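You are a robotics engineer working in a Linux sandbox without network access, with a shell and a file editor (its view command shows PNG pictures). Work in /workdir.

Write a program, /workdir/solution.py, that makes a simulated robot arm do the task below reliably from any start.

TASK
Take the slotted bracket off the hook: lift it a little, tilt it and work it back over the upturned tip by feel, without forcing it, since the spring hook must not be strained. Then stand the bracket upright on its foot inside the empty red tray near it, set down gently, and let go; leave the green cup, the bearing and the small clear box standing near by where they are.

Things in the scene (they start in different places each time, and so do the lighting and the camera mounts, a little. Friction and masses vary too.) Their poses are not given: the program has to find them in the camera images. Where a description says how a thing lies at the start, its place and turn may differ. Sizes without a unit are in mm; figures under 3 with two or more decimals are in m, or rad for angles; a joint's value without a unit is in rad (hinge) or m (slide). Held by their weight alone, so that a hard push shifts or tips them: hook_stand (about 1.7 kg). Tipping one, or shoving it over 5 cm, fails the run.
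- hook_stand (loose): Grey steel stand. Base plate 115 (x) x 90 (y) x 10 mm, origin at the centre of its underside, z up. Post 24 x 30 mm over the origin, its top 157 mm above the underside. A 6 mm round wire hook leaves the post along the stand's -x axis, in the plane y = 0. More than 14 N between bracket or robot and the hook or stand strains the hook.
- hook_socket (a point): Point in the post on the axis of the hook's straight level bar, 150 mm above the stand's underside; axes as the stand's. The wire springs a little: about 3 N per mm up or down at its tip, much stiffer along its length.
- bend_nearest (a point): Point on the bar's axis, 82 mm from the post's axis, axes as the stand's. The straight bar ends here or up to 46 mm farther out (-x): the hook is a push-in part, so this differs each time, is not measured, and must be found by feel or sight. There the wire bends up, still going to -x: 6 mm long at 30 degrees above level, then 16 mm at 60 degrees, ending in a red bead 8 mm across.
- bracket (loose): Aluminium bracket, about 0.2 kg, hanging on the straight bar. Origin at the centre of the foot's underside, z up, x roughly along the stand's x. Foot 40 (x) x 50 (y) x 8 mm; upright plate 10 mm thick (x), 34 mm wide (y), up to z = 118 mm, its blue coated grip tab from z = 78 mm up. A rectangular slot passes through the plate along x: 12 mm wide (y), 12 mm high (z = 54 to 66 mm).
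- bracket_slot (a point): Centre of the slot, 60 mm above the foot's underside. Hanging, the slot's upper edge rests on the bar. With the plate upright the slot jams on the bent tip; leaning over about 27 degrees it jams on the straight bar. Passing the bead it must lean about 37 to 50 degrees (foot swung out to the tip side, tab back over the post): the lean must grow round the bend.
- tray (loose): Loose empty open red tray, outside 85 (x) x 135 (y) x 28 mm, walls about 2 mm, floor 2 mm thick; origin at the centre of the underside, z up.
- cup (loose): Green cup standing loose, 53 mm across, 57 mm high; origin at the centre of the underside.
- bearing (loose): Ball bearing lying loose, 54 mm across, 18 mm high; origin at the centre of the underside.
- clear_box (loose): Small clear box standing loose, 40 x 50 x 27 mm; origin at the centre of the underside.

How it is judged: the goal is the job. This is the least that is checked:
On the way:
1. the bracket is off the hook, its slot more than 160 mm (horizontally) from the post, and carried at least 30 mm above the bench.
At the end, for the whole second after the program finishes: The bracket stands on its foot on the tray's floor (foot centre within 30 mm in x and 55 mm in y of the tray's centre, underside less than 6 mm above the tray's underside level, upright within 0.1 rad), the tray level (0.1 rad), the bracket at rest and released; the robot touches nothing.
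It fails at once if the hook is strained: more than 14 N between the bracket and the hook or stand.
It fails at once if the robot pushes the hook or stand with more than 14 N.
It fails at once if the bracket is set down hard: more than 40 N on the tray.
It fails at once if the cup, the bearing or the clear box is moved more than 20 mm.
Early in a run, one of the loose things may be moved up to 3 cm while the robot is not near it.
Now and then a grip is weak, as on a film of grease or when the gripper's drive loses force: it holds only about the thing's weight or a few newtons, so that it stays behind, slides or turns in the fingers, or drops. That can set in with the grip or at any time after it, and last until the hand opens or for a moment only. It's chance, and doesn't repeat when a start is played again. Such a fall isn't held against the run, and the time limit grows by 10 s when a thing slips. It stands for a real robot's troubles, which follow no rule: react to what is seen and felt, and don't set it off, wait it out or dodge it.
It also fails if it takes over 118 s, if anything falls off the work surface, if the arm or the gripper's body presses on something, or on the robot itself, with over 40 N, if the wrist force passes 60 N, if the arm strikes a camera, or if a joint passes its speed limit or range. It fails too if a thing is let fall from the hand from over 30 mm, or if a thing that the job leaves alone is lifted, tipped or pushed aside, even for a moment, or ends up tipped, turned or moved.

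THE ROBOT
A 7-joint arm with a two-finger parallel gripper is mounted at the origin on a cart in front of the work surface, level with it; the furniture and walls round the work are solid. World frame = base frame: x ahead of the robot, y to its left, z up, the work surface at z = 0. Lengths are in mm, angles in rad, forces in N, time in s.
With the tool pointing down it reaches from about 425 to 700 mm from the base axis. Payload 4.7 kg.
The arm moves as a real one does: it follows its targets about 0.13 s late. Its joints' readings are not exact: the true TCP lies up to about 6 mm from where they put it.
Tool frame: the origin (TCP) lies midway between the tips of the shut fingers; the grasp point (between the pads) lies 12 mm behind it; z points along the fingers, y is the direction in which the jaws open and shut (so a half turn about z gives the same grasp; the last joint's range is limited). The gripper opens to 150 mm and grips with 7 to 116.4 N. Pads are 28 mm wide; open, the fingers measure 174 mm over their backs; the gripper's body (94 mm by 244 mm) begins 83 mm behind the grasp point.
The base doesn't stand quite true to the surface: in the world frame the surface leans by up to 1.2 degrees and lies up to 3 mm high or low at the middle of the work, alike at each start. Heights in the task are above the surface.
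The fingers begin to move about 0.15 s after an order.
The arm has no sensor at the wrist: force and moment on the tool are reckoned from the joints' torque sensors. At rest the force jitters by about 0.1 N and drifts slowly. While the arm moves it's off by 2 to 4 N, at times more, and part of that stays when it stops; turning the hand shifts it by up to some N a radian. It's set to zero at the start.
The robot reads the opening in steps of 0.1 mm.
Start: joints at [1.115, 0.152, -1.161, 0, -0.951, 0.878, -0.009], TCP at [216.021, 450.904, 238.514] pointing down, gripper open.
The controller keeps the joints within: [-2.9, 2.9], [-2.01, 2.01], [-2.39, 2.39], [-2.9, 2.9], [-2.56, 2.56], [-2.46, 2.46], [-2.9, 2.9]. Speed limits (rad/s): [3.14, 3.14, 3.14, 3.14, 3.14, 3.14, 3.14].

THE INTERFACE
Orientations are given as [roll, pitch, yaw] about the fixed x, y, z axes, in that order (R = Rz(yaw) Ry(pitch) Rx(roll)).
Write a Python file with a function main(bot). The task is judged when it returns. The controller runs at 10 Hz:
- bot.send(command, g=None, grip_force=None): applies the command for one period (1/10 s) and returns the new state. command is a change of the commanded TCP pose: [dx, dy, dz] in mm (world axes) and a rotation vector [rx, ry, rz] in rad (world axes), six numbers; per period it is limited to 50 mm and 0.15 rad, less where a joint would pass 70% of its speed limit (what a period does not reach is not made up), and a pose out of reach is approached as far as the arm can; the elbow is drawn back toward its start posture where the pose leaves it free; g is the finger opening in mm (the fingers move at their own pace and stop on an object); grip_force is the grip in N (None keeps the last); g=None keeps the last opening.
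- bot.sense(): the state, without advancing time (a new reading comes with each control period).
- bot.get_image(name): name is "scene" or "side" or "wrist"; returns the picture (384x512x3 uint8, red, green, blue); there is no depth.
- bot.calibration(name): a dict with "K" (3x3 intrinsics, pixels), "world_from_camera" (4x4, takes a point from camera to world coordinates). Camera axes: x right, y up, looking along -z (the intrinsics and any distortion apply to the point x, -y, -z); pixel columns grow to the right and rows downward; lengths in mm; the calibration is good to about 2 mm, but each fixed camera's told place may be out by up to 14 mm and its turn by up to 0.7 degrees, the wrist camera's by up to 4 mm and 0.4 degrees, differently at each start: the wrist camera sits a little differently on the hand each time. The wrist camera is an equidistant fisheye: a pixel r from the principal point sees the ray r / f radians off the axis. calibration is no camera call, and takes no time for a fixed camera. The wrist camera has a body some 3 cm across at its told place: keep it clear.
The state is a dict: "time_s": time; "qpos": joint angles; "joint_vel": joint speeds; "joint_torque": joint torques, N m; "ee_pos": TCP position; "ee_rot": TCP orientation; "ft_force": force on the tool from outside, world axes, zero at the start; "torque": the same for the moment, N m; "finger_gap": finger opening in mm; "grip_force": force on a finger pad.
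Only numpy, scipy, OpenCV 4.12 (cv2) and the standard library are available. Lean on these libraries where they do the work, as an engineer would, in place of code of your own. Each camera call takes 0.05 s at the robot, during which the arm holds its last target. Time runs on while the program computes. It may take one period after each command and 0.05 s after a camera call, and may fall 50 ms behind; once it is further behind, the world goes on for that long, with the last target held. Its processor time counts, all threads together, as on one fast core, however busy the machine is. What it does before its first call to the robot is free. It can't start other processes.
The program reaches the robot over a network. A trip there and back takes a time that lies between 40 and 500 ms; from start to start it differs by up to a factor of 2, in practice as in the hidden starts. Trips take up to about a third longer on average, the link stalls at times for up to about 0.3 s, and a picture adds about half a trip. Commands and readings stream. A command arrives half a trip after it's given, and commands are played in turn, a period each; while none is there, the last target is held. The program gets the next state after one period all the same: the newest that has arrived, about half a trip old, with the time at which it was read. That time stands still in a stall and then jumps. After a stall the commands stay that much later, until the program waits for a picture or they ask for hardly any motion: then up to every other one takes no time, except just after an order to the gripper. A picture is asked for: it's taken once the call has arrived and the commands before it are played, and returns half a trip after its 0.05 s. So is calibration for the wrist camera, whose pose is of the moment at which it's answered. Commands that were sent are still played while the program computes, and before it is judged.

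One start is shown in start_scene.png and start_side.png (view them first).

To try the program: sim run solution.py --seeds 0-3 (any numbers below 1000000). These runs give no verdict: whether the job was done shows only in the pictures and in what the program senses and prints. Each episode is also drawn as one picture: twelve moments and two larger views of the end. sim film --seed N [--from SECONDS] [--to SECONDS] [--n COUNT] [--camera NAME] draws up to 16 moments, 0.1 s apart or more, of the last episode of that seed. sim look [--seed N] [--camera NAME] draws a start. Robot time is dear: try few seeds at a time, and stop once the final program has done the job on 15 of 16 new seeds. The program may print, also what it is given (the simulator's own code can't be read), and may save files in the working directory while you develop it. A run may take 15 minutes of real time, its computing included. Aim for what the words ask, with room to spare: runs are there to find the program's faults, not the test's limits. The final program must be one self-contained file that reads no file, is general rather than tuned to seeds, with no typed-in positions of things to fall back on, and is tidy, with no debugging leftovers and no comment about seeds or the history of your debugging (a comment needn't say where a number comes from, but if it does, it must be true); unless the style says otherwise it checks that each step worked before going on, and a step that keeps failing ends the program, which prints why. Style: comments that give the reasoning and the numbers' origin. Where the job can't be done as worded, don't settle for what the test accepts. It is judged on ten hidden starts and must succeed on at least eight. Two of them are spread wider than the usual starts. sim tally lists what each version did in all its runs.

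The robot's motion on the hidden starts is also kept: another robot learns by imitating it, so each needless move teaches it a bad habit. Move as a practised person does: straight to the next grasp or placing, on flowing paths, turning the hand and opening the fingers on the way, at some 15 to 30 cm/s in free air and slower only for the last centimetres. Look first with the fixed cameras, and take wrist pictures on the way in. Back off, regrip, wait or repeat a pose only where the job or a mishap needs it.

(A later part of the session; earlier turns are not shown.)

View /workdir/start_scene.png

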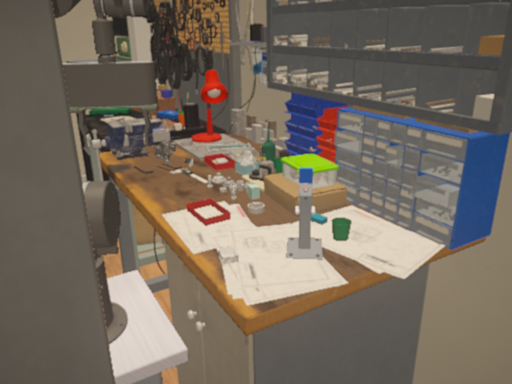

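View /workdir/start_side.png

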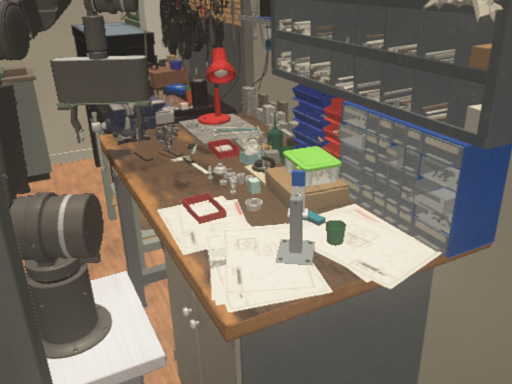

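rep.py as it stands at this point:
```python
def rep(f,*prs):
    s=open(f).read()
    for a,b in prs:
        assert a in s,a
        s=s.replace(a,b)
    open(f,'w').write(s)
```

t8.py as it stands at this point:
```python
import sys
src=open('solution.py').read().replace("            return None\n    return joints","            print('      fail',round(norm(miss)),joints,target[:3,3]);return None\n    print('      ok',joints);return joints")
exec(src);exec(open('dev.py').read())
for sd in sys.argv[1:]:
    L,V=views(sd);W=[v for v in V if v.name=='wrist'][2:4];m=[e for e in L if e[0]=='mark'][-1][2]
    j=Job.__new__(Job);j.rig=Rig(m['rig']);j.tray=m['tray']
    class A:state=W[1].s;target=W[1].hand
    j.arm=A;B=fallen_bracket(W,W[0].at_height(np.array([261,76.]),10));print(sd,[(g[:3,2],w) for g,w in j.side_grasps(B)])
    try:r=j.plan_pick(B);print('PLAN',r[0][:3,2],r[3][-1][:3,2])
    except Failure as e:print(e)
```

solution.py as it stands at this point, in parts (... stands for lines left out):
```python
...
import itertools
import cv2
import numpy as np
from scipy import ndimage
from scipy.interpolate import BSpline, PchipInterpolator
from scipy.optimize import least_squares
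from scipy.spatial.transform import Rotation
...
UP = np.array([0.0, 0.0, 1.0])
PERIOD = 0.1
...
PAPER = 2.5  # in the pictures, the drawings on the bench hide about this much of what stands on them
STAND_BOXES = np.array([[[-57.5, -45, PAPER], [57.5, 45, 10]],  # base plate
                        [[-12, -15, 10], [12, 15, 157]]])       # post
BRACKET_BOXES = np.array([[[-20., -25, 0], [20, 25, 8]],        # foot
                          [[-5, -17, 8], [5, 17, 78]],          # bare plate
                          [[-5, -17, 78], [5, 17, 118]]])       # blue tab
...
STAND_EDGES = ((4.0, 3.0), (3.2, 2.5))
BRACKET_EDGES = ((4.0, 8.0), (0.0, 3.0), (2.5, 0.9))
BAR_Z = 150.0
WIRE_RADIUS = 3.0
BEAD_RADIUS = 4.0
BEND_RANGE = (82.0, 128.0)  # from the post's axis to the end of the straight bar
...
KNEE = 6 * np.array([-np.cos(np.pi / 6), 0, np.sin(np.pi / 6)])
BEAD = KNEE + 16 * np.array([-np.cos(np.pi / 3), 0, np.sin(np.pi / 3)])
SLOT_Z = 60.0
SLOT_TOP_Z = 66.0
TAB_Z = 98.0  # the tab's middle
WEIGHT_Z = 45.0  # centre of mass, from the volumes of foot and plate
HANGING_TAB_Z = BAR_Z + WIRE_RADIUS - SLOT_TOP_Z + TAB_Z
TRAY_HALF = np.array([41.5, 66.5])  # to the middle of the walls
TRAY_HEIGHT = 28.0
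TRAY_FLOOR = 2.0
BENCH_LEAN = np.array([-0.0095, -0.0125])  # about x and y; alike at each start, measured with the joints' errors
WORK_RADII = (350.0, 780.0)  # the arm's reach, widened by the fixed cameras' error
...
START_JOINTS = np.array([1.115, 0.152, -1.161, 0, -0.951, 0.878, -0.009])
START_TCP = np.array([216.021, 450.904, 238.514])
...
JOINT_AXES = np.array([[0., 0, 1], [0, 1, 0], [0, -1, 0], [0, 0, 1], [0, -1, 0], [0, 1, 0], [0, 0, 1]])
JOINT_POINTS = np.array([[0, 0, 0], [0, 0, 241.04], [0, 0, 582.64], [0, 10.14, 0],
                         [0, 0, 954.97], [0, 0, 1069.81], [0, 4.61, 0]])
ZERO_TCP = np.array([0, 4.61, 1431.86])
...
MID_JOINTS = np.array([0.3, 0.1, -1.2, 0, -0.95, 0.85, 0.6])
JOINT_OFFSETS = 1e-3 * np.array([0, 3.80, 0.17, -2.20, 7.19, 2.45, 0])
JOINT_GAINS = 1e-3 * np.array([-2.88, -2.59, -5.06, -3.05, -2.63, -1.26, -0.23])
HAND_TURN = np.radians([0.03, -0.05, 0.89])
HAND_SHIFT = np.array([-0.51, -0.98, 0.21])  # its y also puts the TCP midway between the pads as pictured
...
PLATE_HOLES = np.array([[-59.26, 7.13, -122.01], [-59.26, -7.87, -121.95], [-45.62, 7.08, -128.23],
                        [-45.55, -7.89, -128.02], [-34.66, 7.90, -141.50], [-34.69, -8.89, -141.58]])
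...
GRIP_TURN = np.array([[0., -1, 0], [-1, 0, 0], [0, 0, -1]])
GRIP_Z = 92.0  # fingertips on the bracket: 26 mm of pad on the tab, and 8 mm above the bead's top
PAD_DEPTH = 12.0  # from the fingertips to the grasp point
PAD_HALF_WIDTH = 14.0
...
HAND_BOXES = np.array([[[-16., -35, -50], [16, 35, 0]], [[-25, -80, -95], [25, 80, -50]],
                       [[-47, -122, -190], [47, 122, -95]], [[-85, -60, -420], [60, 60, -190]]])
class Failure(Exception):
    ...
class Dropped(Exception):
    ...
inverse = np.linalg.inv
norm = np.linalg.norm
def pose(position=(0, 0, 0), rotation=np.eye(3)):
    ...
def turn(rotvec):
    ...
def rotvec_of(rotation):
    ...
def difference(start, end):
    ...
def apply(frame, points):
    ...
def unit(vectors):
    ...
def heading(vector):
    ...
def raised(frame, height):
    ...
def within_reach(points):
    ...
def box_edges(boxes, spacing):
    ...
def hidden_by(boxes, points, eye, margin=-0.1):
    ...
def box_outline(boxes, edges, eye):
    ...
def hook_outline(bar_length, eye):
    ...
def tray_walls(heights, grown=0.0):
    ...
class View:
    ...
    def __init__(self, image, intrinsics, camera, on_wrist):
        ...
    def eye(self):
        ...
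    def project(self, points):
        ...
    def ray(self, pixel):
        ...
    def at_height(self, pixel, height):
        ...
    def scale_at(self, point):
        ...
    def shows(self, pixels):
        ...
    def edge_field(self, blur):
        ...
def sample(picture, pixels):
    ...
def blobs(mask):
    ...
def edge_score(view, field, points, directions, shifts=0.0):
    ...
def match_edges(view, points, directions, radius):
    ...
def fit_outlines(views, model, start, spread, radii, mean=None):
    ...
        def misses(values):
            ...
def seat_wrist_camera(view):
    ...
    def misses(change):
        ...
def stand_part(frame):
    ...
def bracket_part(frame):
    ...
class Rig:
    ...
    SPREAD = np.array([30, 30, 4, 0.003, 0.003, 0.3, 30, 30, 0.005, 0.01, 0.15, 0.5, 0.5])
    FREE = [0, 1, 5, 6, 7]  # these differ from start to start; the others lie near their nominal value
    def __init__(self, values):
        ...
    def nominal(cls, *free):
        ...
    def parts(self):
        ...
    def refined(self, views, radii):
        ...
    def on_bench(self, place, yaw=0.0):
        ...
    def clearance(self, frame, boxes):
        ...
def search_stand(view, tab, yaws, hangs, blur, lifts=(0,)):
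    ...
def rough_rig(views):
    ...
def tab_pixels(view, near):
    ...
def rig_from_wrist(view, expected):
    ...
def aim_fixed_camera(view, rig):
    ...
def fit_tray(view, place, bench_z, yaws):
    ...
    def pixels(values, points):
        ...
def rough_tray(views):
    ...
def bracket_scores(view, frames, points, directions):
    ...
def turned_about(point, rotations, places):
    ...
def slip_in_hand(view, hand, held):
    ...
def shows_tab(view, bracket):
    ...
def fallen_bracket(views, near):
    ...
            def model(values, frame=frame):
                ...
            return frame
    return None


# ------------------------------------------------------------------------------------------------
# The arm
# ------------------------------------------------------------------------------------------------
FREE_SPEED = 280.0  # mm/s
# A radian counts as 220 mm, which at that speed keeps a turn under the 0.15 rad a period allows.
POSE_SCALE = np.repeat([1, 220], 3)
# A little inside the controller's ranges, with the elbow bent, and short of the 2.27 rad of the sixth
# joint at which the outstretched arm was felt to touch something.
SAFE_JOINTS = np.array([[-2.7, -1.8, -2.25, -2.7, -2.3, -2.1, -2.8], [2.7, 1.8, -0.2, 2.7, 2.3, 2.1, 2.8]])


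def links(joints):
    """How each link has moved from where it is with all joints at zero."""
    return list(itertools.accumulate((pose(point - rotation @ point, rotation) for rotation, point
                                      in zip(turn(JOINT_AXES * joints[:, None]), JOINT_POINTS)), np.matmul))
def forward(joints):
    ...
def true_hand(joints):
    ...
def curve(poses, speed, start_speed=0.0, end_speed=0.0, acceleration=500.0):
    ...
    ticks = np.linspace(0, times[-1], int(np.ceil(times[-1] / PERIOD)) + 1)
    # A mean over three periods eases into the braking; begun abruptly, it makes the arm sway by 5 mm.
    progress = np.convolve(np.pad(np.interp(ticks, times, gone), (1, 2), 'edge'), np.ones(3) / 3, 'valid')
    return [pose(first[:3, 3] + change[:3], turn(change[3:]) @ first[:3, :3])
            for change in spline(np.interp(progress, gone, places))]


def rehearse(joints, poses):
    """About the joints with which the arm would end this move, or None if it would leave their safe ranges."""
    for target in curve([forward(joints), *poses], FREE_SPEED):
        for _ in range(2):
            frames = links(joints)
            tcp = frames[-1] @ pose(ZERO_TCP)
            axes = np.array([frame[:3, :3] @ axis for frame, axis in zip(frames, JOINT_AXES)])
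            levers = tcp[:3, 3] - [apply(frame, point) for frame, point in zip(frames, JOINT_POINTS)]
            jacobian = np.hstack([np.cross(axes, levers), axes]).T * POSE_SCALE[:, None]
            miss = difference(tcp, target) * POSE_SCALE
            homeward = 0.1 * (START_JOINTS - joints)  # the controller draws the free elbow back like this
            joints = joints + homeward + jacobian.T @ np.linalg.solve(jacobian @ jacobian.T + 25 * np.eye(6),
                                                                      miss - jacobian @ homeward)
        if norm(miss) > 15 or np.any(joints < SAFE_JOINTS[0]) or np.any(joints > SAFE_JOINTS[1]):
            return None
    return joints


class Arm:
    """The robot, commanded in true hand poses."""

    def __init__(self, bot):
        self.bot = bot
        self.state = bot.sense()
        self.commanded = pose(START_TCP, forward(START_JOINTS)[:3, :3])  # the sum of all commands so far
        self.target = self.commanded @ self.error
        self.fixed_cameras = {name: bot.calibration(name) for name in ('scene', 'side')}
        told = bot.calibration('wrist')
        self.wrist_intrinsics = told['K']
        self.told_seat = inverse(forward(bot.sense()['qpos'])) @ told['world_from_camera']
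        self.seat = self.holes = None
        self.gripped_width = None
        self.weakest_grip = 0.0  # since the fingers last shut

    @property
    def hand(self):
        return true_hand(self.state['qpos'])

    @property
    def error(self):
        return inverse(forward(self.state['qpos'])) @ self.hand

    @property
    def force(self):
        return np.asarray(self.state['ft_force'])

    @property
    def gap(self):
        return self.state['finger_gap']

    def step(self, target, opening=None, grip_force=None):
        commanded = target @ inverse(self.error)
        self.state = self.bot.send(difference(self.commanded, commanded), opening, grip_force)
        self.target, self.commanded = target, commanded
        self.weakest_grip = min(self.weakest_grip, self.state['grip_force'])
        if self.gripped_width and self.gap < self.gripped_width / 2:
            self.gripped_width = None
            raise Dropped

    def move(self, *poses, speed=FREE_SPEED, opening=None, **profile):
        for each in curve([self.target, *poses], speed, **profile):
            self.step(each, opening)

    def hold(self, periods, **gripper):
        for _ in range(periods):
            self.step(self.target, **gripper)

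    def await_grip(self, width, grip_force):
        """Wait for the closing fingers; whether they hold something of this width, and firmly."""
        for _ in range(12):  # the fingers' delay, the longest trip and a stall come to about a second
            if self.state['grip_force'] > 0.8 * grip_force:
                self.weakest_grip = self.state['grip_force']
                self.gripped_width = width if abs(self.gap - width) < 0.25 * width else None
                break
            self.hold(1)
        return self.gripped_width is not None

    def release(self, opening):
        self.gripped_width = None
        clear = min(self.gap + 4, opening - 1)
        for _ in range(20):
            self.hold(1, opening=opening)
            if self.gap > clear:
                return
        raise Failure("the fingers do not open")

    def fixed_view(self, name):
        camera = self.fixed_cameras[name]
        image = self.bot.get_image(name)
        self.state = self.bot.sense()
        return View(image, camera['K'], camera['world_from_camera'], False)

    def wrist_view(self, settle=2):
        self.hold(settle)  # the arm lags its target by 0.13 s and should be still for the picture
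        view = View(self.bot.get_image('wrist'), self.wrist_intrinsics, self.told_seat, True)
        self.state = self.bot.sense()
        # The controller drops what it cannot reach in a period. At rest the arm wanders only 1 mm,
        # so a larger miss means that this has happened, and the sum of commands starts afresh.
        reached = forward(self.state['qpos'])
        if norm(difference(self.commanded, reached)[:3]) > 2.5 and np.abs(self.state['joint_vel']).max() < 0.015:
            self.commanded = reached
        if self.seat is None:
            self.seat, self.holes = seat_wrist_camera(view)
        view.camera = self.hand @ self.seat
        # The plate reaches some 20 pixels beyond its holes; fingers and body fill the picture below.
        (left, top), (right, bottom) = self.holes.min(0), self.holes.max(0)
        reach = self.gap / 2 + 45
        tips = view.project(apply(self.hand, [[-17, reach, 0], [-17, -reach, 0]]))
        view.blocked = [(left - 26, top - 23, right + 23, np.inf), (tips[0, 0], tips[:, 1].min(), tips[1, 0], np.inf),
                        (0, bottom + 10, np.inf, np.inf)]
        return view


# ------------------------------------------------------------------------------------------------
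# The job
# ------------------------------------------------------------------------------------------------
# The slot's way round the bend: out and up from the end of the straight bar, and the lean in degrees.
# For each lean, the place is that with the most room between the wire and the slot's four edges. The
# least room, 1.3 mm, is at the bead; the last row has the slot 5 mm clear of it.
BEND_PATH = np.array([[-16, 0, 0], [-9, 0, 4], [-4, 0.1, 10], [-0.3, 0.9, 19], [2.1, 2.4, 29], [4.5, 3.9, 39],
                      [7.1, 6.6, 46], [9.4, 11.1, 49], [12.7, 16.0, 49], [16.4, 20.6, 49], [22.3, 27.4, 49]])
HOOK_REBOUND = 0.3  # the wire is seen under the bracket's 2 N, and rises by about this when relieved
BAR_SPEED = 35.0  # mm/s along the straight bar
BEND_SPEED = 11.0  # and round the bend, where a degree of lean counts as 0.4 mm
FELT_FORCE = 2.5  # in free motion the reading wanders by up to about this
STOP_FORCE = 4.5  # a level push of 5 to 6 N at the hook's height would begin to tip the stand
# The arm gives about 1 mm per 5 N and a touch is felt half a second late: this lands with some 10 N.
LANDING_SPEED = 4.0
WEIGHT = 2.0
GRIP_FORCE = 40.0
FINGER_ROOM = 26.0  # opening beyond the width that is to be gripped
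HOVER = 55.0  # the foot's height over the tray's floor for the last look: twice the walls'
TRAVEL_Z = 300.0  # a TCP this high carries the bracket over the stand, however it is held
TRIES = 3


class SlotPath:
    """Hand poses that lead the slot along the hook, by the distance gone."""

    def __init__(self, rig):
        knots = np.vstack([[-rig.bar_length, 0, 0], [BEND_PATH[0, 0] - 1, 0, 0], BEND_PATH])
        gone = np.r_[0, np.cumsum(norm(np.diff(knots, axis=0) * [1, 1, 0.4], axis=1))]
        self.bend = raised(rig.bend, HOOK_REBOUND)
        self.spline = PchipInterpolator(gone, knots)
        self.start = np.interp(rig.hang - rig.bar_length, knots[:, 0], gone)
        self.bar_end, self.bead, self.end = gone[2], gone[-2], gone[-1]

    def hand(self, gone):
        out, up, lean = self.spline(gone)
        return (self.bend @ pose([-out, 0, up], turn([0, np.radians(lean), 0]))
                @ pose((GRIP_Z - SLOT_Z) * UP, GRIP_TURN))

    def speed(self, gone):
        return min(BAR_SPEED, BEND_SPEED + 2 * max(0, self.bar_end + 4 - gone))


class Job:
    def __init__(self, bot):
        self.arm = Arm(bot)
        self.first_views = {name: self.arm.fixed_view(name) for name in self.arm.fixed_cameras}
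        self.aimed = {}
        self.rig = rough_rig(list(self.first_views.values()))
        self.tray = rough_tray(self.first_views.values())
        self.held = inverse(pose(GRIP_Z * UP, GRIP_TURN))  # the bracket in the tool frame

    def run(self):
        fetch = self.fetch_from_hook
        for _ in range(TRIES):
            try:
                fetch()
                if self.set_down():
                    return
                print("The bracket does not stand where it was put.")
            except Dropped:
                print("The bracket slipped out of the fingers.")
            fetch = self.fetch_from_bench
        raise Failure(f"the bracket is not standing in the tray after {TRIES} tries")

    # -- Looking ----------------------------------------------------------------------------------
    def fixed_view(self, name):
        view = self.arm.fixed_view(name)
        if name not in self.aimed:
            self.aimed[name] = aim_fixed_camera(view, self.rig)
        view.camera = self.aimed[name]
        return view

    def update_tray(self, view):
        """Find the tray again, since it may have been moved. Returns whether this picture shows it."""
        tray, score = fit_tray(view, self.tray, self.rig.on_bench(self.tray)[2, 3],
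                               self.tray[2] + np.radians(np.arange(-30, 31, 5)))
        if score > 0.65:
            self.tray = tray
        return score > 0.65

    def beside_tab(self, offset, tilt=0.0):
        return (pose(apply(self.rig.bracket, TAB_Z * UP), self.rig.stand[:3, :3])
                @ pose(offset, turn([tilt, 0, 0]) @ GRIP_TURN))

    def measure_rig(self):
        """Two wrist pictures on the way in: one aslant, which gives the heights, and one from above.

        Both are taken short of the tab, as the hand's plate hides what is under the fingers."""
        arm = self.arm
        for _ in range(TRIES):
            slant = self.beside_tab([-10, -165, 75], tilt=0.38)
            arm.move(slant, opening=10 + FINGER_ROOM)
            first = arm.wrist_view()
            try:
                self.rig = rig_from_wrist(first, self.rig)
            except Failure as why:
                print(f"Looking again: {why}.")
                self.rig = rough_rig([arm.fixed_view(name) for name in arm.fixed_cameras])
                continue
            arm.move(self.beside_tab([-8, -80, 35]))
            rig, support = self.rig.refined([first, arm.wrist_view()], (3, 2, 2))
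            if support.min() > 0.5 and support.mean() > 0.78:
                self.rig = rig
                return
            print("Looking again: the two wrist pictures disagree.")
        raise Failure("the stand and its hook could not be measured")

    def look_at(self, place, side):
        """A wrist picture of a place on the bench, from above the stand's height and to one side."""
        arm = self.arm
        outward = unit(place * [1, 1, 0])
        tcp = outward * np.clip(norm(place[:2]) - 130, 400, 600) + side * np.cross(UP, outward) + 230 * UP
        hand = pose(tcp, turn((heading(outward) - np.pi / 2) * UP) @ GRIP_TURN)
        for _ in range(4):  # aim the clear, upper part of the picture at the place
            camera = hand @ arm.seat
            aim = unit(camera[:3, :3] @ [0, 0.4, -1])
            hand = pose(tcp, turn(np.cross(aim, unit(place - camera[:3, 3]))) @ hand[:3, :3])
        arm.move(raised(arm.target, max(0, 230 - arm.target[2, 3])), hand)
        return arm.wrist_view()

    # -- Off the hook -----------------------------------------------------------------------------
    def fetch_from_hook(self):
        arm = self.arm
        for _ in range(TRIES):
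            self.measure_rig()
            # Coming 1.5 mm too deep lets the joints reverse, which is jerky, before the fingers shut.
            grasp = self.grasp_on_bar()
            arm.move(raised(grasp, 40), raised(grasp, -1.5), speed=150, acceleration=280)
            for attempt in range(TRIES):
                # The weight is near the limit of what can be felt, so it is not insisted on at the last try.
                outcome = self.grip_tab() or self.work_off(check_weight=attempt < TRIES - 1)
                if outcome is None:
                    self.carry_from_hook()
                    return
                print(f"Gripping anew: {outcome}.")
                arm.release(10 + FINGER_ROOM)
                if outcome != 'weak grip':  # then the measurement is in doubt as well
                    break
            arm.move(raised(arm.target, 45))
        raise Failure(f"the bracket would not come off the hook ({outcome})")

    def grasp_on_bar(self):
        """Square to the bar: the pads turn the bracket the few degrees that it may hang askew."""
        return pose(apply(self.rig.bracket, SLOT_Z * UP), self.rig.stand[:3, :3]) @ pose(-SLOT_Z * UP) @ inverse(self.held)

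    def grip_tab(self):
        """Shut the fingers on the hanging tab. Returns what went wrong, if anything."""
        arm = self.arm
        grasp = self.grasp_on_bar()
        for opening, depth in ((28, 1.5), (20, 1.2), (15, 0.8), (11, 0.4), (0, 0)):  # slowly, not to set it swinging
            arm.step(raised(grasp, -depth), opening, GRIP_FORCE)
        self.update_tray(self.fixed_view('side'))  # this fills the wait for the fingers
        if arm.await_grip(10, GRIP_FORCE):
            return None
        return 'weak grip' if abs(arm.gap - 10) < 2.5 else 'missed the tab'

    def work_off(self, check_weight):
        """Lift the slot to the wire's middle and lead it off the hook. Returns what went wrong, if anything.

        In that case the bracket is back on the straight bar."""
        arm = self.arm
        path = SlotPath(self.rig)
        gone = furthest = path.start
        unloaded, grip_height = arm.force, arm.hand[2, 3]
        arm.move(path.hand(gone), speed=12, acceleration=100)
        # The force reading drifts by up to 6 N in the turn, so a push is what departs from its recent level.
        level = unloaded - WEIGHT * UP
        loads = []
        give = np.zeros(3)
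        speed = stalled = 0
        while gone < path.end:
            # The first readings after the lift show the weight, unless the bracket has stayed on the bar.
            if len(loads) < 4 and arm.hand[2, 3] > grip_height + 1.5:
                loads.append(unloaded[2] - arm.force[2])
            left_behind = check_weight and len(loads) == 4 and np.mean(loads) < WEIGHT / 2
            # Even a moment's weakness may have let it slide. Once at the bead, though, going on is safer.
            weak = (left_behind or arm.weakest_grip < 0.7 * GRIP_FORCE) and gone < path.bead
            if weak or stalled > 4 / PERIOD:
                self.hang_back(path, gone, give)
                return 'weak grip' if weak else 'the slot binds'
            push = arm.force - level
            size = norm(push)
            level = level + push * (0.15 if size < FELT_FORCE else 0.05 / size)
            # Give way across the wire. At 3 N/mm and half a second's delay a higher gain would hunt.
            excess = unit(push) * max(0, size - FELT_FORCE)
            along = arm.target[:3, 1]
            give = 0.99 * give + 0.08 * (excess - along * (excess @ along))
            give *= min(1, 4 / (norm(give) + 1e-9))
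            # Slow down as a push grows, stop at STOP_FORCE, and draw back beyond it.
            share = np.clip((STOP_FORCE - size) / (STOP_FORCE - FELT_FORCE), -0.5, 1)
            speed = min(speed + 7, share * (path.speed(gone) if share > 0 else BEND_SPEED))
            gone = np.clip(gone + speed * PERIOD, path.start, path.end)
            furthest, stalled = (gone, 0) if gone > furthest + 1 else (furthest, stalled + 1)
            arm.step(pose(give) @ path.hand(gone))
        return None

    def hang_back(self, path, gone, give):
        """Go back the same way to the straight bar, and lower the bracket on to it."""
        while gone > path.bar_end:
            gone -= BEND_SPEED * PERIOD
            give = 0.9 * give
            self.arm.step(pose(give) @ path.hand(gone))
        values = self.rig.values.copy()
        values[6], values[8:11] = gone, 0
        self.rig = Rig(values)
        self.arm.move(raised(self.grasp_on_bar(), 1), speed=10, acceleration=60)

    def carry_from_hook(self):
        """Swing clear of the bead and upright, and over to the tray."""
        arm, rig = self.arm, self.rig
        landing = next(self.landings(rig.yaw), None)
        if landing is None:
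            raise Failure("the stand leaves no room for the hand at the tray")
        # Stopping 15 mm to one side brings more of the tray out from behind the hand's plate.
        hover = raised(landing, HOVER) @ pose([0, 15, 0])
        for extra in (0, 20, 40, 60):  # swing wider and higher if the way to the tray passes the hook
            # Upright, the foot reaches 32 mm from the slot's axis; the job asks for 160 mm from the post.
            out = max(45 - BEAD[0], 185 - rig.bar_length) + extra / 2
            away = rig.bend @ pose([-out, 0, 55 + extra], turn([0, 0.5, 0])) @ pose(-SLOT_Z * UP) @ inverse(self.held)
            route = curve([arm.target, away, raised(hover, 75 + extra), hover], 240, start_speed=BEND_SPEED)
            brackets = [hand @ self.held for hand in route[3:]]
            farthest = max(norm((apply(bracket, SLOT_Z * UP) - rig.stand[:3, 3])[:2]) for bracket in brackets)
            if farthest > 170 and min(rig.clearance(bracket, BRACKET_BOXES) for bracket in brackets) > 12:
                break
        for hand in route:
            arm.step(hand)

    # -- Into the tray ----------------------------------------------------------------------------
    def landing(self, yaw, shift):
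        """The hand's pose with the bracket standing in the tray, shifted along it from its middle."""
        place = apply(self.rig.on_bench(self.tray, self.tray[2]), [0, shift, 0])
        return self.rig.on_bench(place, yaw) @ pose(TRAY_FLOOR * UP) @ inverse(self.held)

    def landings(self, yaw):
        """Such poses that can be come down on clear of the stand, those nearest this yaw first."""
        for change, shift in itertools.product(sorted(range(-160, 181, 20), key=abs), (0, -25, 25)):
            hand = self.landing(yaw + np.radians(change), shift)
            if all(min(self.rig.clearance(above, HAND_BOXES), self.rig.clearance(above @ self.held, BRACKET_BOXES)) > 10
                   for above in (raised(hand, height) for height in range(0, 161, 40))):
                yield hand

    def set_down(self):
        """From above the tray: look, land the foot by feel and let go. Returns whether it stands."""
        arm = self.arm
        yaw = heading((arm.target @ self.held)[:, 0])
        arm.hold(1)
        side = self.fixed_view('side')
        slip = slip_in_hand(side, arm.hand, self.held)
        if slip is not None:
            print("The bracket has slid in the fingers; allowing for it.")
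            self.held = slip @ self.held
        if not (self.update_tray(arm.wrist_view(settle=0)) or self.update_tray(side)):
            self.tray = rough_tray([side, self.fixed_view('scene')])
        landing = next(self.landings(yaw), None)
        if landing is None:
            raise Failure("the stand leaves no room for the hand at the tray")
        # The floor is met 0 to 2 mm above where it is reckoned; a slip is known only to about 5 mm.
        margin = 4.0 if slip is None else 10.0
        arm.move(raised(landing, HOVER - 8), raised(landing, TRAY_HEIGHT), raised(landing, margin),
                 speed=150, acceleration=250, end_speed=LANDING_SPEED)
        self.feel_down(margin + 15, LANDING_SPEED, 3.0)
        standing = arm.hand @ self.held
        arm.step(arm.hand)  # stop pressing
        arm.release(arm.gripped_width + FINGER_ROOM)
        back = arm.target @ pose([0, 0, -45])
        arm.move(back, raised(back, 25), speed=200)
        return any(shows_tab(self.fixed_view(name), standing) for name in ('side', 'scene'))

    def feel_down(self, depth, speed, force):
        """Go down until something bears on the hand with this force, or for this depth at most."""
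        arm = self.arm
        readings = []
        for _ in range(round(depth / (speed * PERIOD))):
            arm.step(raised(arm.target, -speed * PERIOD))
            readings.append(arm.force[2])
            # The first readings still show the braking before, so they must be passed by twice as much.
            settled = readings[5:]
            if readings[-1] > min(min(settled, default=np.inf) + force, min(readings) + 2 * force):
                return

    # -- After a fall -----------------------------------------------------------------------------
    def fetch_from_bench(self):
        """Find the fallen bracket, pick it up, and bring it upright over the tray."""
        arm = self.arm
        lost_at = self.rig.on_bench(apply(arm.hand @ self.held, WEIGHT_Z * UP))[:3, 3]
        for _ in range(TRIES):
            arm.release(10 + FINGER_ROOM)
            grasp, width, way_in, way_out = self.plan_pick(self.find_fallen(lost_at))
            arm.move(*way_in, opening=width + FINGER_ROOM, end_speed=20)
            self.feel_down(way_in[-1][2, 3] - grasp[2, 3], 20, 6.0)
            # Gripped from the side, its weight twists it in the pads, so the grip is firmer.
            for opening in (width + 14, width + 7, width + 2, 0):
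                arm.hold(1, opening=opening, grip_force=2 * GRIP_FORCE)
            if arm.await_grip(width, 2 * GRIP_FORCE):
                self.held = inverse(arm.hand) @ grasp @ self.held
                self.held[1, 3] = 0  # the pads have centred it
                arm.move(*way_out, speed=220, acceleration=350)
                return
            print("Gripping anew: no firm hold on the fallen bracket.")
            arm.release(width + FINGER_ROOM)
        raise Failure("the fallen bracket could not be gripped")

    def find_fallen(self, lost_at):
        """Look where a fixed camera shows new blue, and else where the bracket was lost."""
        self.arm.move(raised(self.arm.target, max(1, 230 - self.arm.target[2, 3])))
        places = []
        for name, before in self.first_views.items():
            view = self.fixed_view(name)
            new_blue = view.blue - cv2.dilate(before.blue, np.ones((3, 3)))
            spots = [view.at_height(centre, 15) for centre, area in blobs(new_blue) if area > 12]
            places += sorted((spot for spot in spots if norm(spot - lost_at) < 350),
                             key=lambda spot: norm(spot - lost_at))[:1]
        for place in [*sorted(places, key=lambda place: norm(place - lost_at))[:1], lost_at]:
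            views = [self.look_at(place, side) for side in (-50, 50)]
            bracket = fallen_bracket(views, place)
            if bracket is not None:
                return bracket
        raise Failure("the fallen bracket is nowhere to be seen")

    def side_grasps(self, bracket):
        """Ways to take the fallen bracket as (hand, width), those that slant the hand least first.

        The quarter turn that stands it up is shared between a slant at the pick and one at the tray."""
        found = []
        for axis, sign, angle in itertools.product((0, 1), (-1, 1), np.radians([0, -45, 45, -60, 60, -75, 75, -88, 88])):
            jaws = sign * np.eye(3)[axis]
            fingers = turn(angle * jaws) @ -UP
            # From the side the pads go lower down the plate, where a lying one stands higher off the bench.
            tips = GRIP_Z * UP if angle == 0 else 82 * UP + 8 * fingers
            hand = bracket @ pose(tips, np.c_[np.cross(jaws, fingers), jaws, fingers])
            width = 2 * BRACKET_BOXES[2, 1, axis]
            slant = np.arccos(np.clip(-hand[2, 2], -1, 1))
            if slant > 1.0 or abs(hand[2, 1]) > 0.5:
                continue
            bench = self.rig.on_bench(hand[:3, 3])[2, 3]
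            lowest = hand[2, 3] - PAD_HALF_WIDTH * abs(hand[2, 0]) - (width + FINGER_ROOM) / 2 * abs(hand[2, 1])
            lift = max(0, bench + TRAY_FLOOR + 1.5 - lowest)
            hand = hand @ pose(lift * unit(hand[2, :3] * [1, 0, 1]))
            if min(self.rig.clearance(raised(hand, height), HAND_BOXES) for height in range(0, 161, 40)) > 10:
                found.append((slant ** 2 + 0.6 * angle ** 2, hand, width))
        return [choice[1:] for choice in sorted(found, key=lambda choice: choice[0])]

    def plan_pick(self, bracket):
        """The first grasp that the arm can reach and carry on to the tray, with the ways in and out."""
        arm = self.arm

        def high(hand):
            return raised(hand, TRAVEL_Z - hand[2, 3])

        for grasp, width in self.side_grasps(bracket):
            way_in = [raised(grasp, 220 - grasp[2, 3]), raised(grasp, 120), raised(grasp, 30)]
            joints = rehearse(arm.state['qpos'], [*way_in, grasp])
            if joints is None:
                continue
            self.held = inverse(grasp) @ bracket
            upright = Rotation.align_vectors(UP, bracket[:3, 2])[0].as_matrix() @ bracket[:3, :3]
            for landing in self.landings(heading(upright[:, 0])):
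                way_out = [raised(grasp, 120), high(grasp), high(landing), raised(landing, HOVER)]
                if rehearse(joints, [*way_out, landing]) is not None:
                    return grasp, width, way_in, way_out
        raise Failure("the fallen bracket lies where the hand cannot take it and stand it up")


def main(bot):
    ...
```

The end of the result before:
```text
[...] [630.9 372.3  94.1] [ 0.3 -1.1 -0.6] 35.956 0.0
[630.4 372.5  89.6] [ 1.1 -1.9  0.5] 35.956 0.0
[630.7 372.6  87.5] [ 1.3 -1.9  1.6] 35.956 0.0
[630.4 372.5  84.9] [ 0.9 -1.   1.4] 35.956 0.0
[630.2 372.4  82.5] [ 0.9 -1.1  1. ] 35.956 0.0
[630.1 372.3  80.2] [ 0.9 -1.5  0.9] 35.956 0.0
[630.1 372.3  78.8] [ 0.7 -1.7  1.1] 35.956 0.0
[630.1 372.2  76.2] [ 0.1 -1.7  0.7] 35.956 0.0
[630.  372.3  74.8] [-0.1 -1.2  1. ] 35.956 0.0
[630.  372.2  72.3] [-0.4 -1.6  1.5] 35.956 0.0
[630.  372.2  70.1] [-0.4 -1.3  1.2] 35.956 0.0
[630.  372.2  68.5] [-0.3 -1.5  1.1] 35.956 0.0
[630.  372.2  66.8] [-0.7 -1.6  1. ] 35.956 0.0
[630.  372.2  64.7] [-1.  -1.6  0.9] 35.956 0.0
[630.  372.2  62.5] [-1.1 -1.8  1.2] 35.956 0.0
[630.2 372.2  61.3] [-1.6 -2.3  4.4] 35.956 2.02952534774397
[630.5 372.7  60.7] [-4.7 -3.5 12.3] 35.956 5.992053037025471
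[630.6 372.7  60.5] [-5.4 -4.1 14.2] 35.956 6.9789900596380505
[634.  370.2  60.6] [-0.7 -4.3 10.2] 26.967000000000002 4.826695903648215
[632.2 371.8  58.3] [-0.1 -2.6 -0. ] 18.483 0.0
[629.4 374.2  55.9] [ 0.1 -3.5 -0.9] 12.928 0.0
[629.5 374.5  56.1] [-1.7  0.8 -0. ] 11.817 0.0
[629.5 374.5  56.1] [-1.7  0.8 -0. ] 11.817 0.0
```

```bash
cd /workdir; python3 - <<'E'
import pickle,numpy as np
np.set_printoptions(precision=1,suppress=True)
L=pickle.load(open('logs/sdrop2.pkl','rb'));k=[i for i,e in enumerate(L) if e[0]=='mark' and e[1]=='feel_down'][0]
print([(round(e[3]['finger_gap'],1),round(e[3]['grip_force'])) for e in L[k+24:k+40] if e[0]=='send'])
from rep import rep
rep('src/3_arm.py',('''def rehearse(joints, poses):
    """About the joints with which the arm would end this move, or None if it would leave their safe ranges."""
    for target in curve([forward(joints), *poses], FREE_SPEED):''','''def rehearse(joints, route):
    """About the joints with which the arm would end this route, or None if it cannot safely follow it."""
    for target in route:
        if norm(apply(target, -WRIST_LENGTH * UP)[:2]) < 280:  # the wrist would near the arm's own base
            return None'''),
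("# A little inside","WRIST_LENGTH = ZERO_TCP[2] - JOINT_POINTS[5, 2]\n# A little inside"),("-0.2, 2.7, 2.3","-0.12, 2.7, 2.3"),
('''        # The controller drops what it cannot reach in a period. At rest the arm wanders only 1 mm,
        # so a larger miss means that this has happened, and the sum of commands starts afresh.
        reached = forward(self.state['qpos'])
        if norm(difference(self.commanded, reached)[:3]) > 2.5 and np.abs(self.state['joint_vel']).max() < 0.015:
            self.commanded = reached
''','''        self.check_arrival()
'''),
("    def await_grip(",'''    def check_arrival(self):
        """The controller drops what it cannot reach in a period. At rest the arm wanders only 1 mm, so
        a larger miss that lasts means this has happened, and the sum of commands must start afresh."""
        for _ in range(10):
            if norm(difference(self.commanded, forward(self.state['qpos'])) * POSE_SCALE) < 3:
                return
            self.hold(1)
        self.commanded, self.target = forward(self.state['qpos']), self.hand

    def await_grip('''),
('''            if self.state['grip_force'] > 0.8 * grip_force:
                self.weakest_grip = self.state['grip_force']
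                self.gripped_width = width if abs(self.gap - width) < 0.25 * width else None
                break
            self.hold(1)
        return self.gripped_width is not None
''','''            if self.state['grip_force'] > 0.8 * grip_force and abs(self.gap - width) < 0.25 * width:
                self.gripped_width, self.firm_grip, self.grip_sagged = width, grip_force, False
                return True
            self.hold(1)
        return False
'''),
("        self.gripped_width = None\n        self.weakest_grip = 0.0  # since the fingers last shut\n","        self.gripped_width = self.firm_grip = None\n        self.grip_sagged = False  # since the fingers last shut\n"),
('''        self.weakest_grip = min(self.weakest_grip, self.state['grip_force'])
        if self.gripped_width and self.gap < self.gripped_width / 2:
            self.gripped_width = None
            raise Dropped
''','''        if self.gripped_width:
            self.grip_sagged |= self.state['grip_force'] < 0.7 * self.firm_grip
            if self.gap < self.gripped_width / 2:
                self.gripped_width = None
                raise Dropped
'''),
("        commanded = target @ inverse(self.error)\n","        if self.gripped_width and self.grip_sagged:  # squeeze harder, as one does when a thing begins to slip\n            grip_force = FULL_GRIP_FORCE\n        commanded = target @ inverse(self.error)\n"),
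("FREE_SPEED = 280.0  # mm/s\n","FULL_GRIP_FORCE = 116.0\nFREE_SPEED = 280.0  # mm/s\n"),
('''    def move(self, *poses, speed=FREE_SPEED, opening=None, **profile):
        for each in curve([self.target, *poses], speed, **profile):
            self.step(each, opening)
''','''    def follow(self, route, opening=None):
        for target in route:
            self.step(target, opening)

    def move(self, *poses, speed=FREE_SPEED, opening=None, **profile):
        self.follow(curve([self.target, *poses], speed, **profile), opening)
'''))
s=open('src/4_job.py').read()
s=s.replace("arm.weakest_grip < 0.7 * GRIP_FORCE","arm.grip_sagged").replace("        for hand in route:\n            arm.step(hand)\n","        arm.follow(route)\n")
s=s.replace("TRAVEL_Z = 300.0  # a TCP this high carries the bracket over the stand, however it is held\n","LOOKOUT_Z = 230.0  # the empty hand's height when searching: 60 mm above the hook\nTRAVEL_Z = 280.0  # a TCP this high carries the bracket over the stand, however it is held\n")
s=s.replace("+ 230 * UP","+ LOOKOUT_Z * UP").replace("arm.move(raised(arm.target, max(0, 230 - arm.target[2, 3])), hand)","arm.move(raised(arm.target, np.clip(LOOKOUT_Z - arm.target[2, 3], 0, 100)), hand)")
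a=s.index("    def fetch_from_bench");b=s.index("    def side_grasps")
s=s[:a]+'''    def fetch_from_bench(self):
        """Find the fallen bracket, pick it up, and bring it upright over the tray."""
        arm = self.arm
        bracket = arm.hand @ self.held
        arm.release(10 + FINGER_ROOM)
        for attempt in range(TRIES):
            bracket = self.find_fallen(self.rig.on_bench(apply(bracket, SLOT_Z * UP))[:3, 3])
            # If a grip fails, something may lie in the fingers' way, so the next is farther down the plate.
            grasp, width, way_in, way_out = self.plan_pick(bracket, 80 - 22 * attempt)
            arm.follow(way_in, opening=width + CLUTTER_ROOM)
            self.feel_down(way_in[-1][2, 3] - grasp[2, 3], PROBING_SPEED, 5.0)
            # Gripped from the side, its weight twists it in the pads, so the grip is firmer.
            for opening in (width + 8, width + 2, 0):
                arm.hold(1, opening=opening, grip_force=2 * GRIP_FORCE)
            if arm.await_grip(width, 2 * GRIP_FORCE):
                self.held = inverse(arm.hand) @ bracket
                self.held[1, 3] = 0  # the pads have centred it
                arm.move(*way_out, speed=220, acceleration=350)
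                return
            print("Gripping anew: no firm hold on the fallen bracket.")
            arm.release(max(width, arm.gap) + CLUTTER_ROOM)
            arm.move(*way_out[:2])
        raise Failure("the fallen bracket could not be gripped")

    def find_fallen(self, lost_at):
        """Look where a fixed camera shows new blue, then where the bracket was lost, then by the hook's tip."""
        spots = []
        for name, before in self.first_views.items():
            view = self.fixed_view(name)
            new_blue = view.blue - cv2.dilate(before.blue, np.ones((3, 3)))
            spots += [view.at_height(centre, 40) for centre, area in blobs(new_blue) if area > 12]
        spots = sorted((spot for spot in spots if norm(spot - lost_at) < 350), key=lambda spot: norm(spot - lost_at))
        for place in [*spots[:1], lost_at, apply(self.rig.bend, [-80, 0, -BAR_Z])]:
            bracket = fallen_bracket([self.look_at(place, side) for side in (-50, 50)], place)
            if bracket is not None:
                return bracket
        raise Failure("the fallen bracket is nowhere to be seen")

'''+s[b:]
s=s.replace("def side_grasps(self, bracket):","def side_grasps(self, bracket, grip_z):").replace("            # From the side the pads go lower down the plate, where a lying one stands higher off the bench.\n","").replace("82 * UP + 8 * fingers","grip_z * UP + 6 * fingers").replace("(width + FINGER_ROOM) / 2","(width + CLUTTER_ROOM) / 2")
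s=s.replace('''            if min(self.rig.clearance(raised(hand, height), HAND_BOXES) for height in range(0, 161, 40)) > 10:
                found.append''','''            found.append''')
s=s.replace("HOVER =","CLUTTER_ROOM = 18.0  # and on the bench, where other things may lie close by\nPROBING_SPEED = 12.0  # mm/s for the last of the way down among them\nHOVER =",1)
a=s.index("        def high(hand)");b=s.index('        raise Failure("the fallen bracket lies')
s=s[:a]+'''        def aloft(hand):
            """Above the hand, and drawn in to where the arm reaches that high with room to turn."""
            return pose([*unit(hand[:2, 3]) * np.clip(norm(hand[:2, 3]), 450, 540), TRAVEL_Z], hand[:3, :3])

        def clear(frames, boxes):
            return all(self.rig.clearance(frame, boxes) > 8 for frame in frames)

        for grasp, width in self.side_grasps(bracket, grip_z):
            way_in = curve([arm.target, aloft(grasp), raised(grasp, 130), raised(grasp, 25)], 220,
                           end_speed=PROBING_SPEED, acceleration=350)
            joints = rehearse(arm.state['qpos'], [*way_in, grasp])
            if joints is None or not clear([*way_in, grasp], HAND_BOXES):
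                continue
            self.held = inverse(grasp) @ bracket
            # A low wrist is best kept to the robot's side of the tray, away from the bench's clutter.
            for landing in sorted(self.landings(0.0), key=lambda hand: -hand[0, 2]):
                way_out = [raised(grasp, 130), aloft(grasp), aloft(landing), raised(landing, 150), raised(landing, HOVER)]
                route = curve([grasp, *way_out], FREE_SPEED)[4:]
                if (rehearse(joints, [*route, landing]) is not None and clear(route, HAND_BOXES)
                        and clear(route @ self.held, BRACKET_BOXES)):
                    return grasp, width, way_in, way_out
'''+s[b:]
s=s.replace('''        for change, shift in itertools.product(sorted(range(-160, 181, 20), key=abs), (0, -25, 25)):
            hand = self.landing(yaw + np.radians(change), shift)
            if all(min(self.rig.clearance(above, HAND_BOXES), self.rig.clearance(above @ self.held, BRACKET_BOXES)) > 10
                   for above in (raised(hand, height) for height in range(0, 161, 40))):
                yield hand
''','''        clearance = self.rig.clearance
        for change in np.radians(sorted(range(-160, 181, 20), key=abs)):
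            for hand in (self.landing(yaw + change, shift) for shift in (0, -25, 25)):
                if all(min(clearance(above, HAND_BOXES), clearance(above @ self.held, BRACKET_BOXES)) > 8
                       for above in (raised(hand, height) for height in range(0, 161, 40))):
                    yield hand
                    break
''')
open('src/4_job.py','w').write(s)
E
cat src/*.py > solution.py; sed -i 's/side_grasps(B)/side_grasps(B,80)[:0]/;s/plan_pick(B)/plan_pick(B,80)/' t8.py; python3 t8.py drop1 drop2 drop3 | head -70
```

```text
[(11.8, 0), (11.8, 0), (0.5, 0), (0.5, 0), (0.5, 0), (0.5, 0), (0.5, 0), (0.5, 0), (0.5, 0), (0.5, 0), (0.5, 0), (0.5, 0), (2.9, 0), (17.4, 0), (33.5, 1)]
drop1 []
Traceback (most recent call last):
  File "/workdir/t8.py", line 9, in <module>
    try:r=j.plan_pick(B,80);print('PLAN',r[0][:3,2],r[3][-1][:3,2])
          ~~~~~~~~~~~^^^^^^
TypeError: Job.plan_pick() takes 2 positional arguments but 3 were given
```

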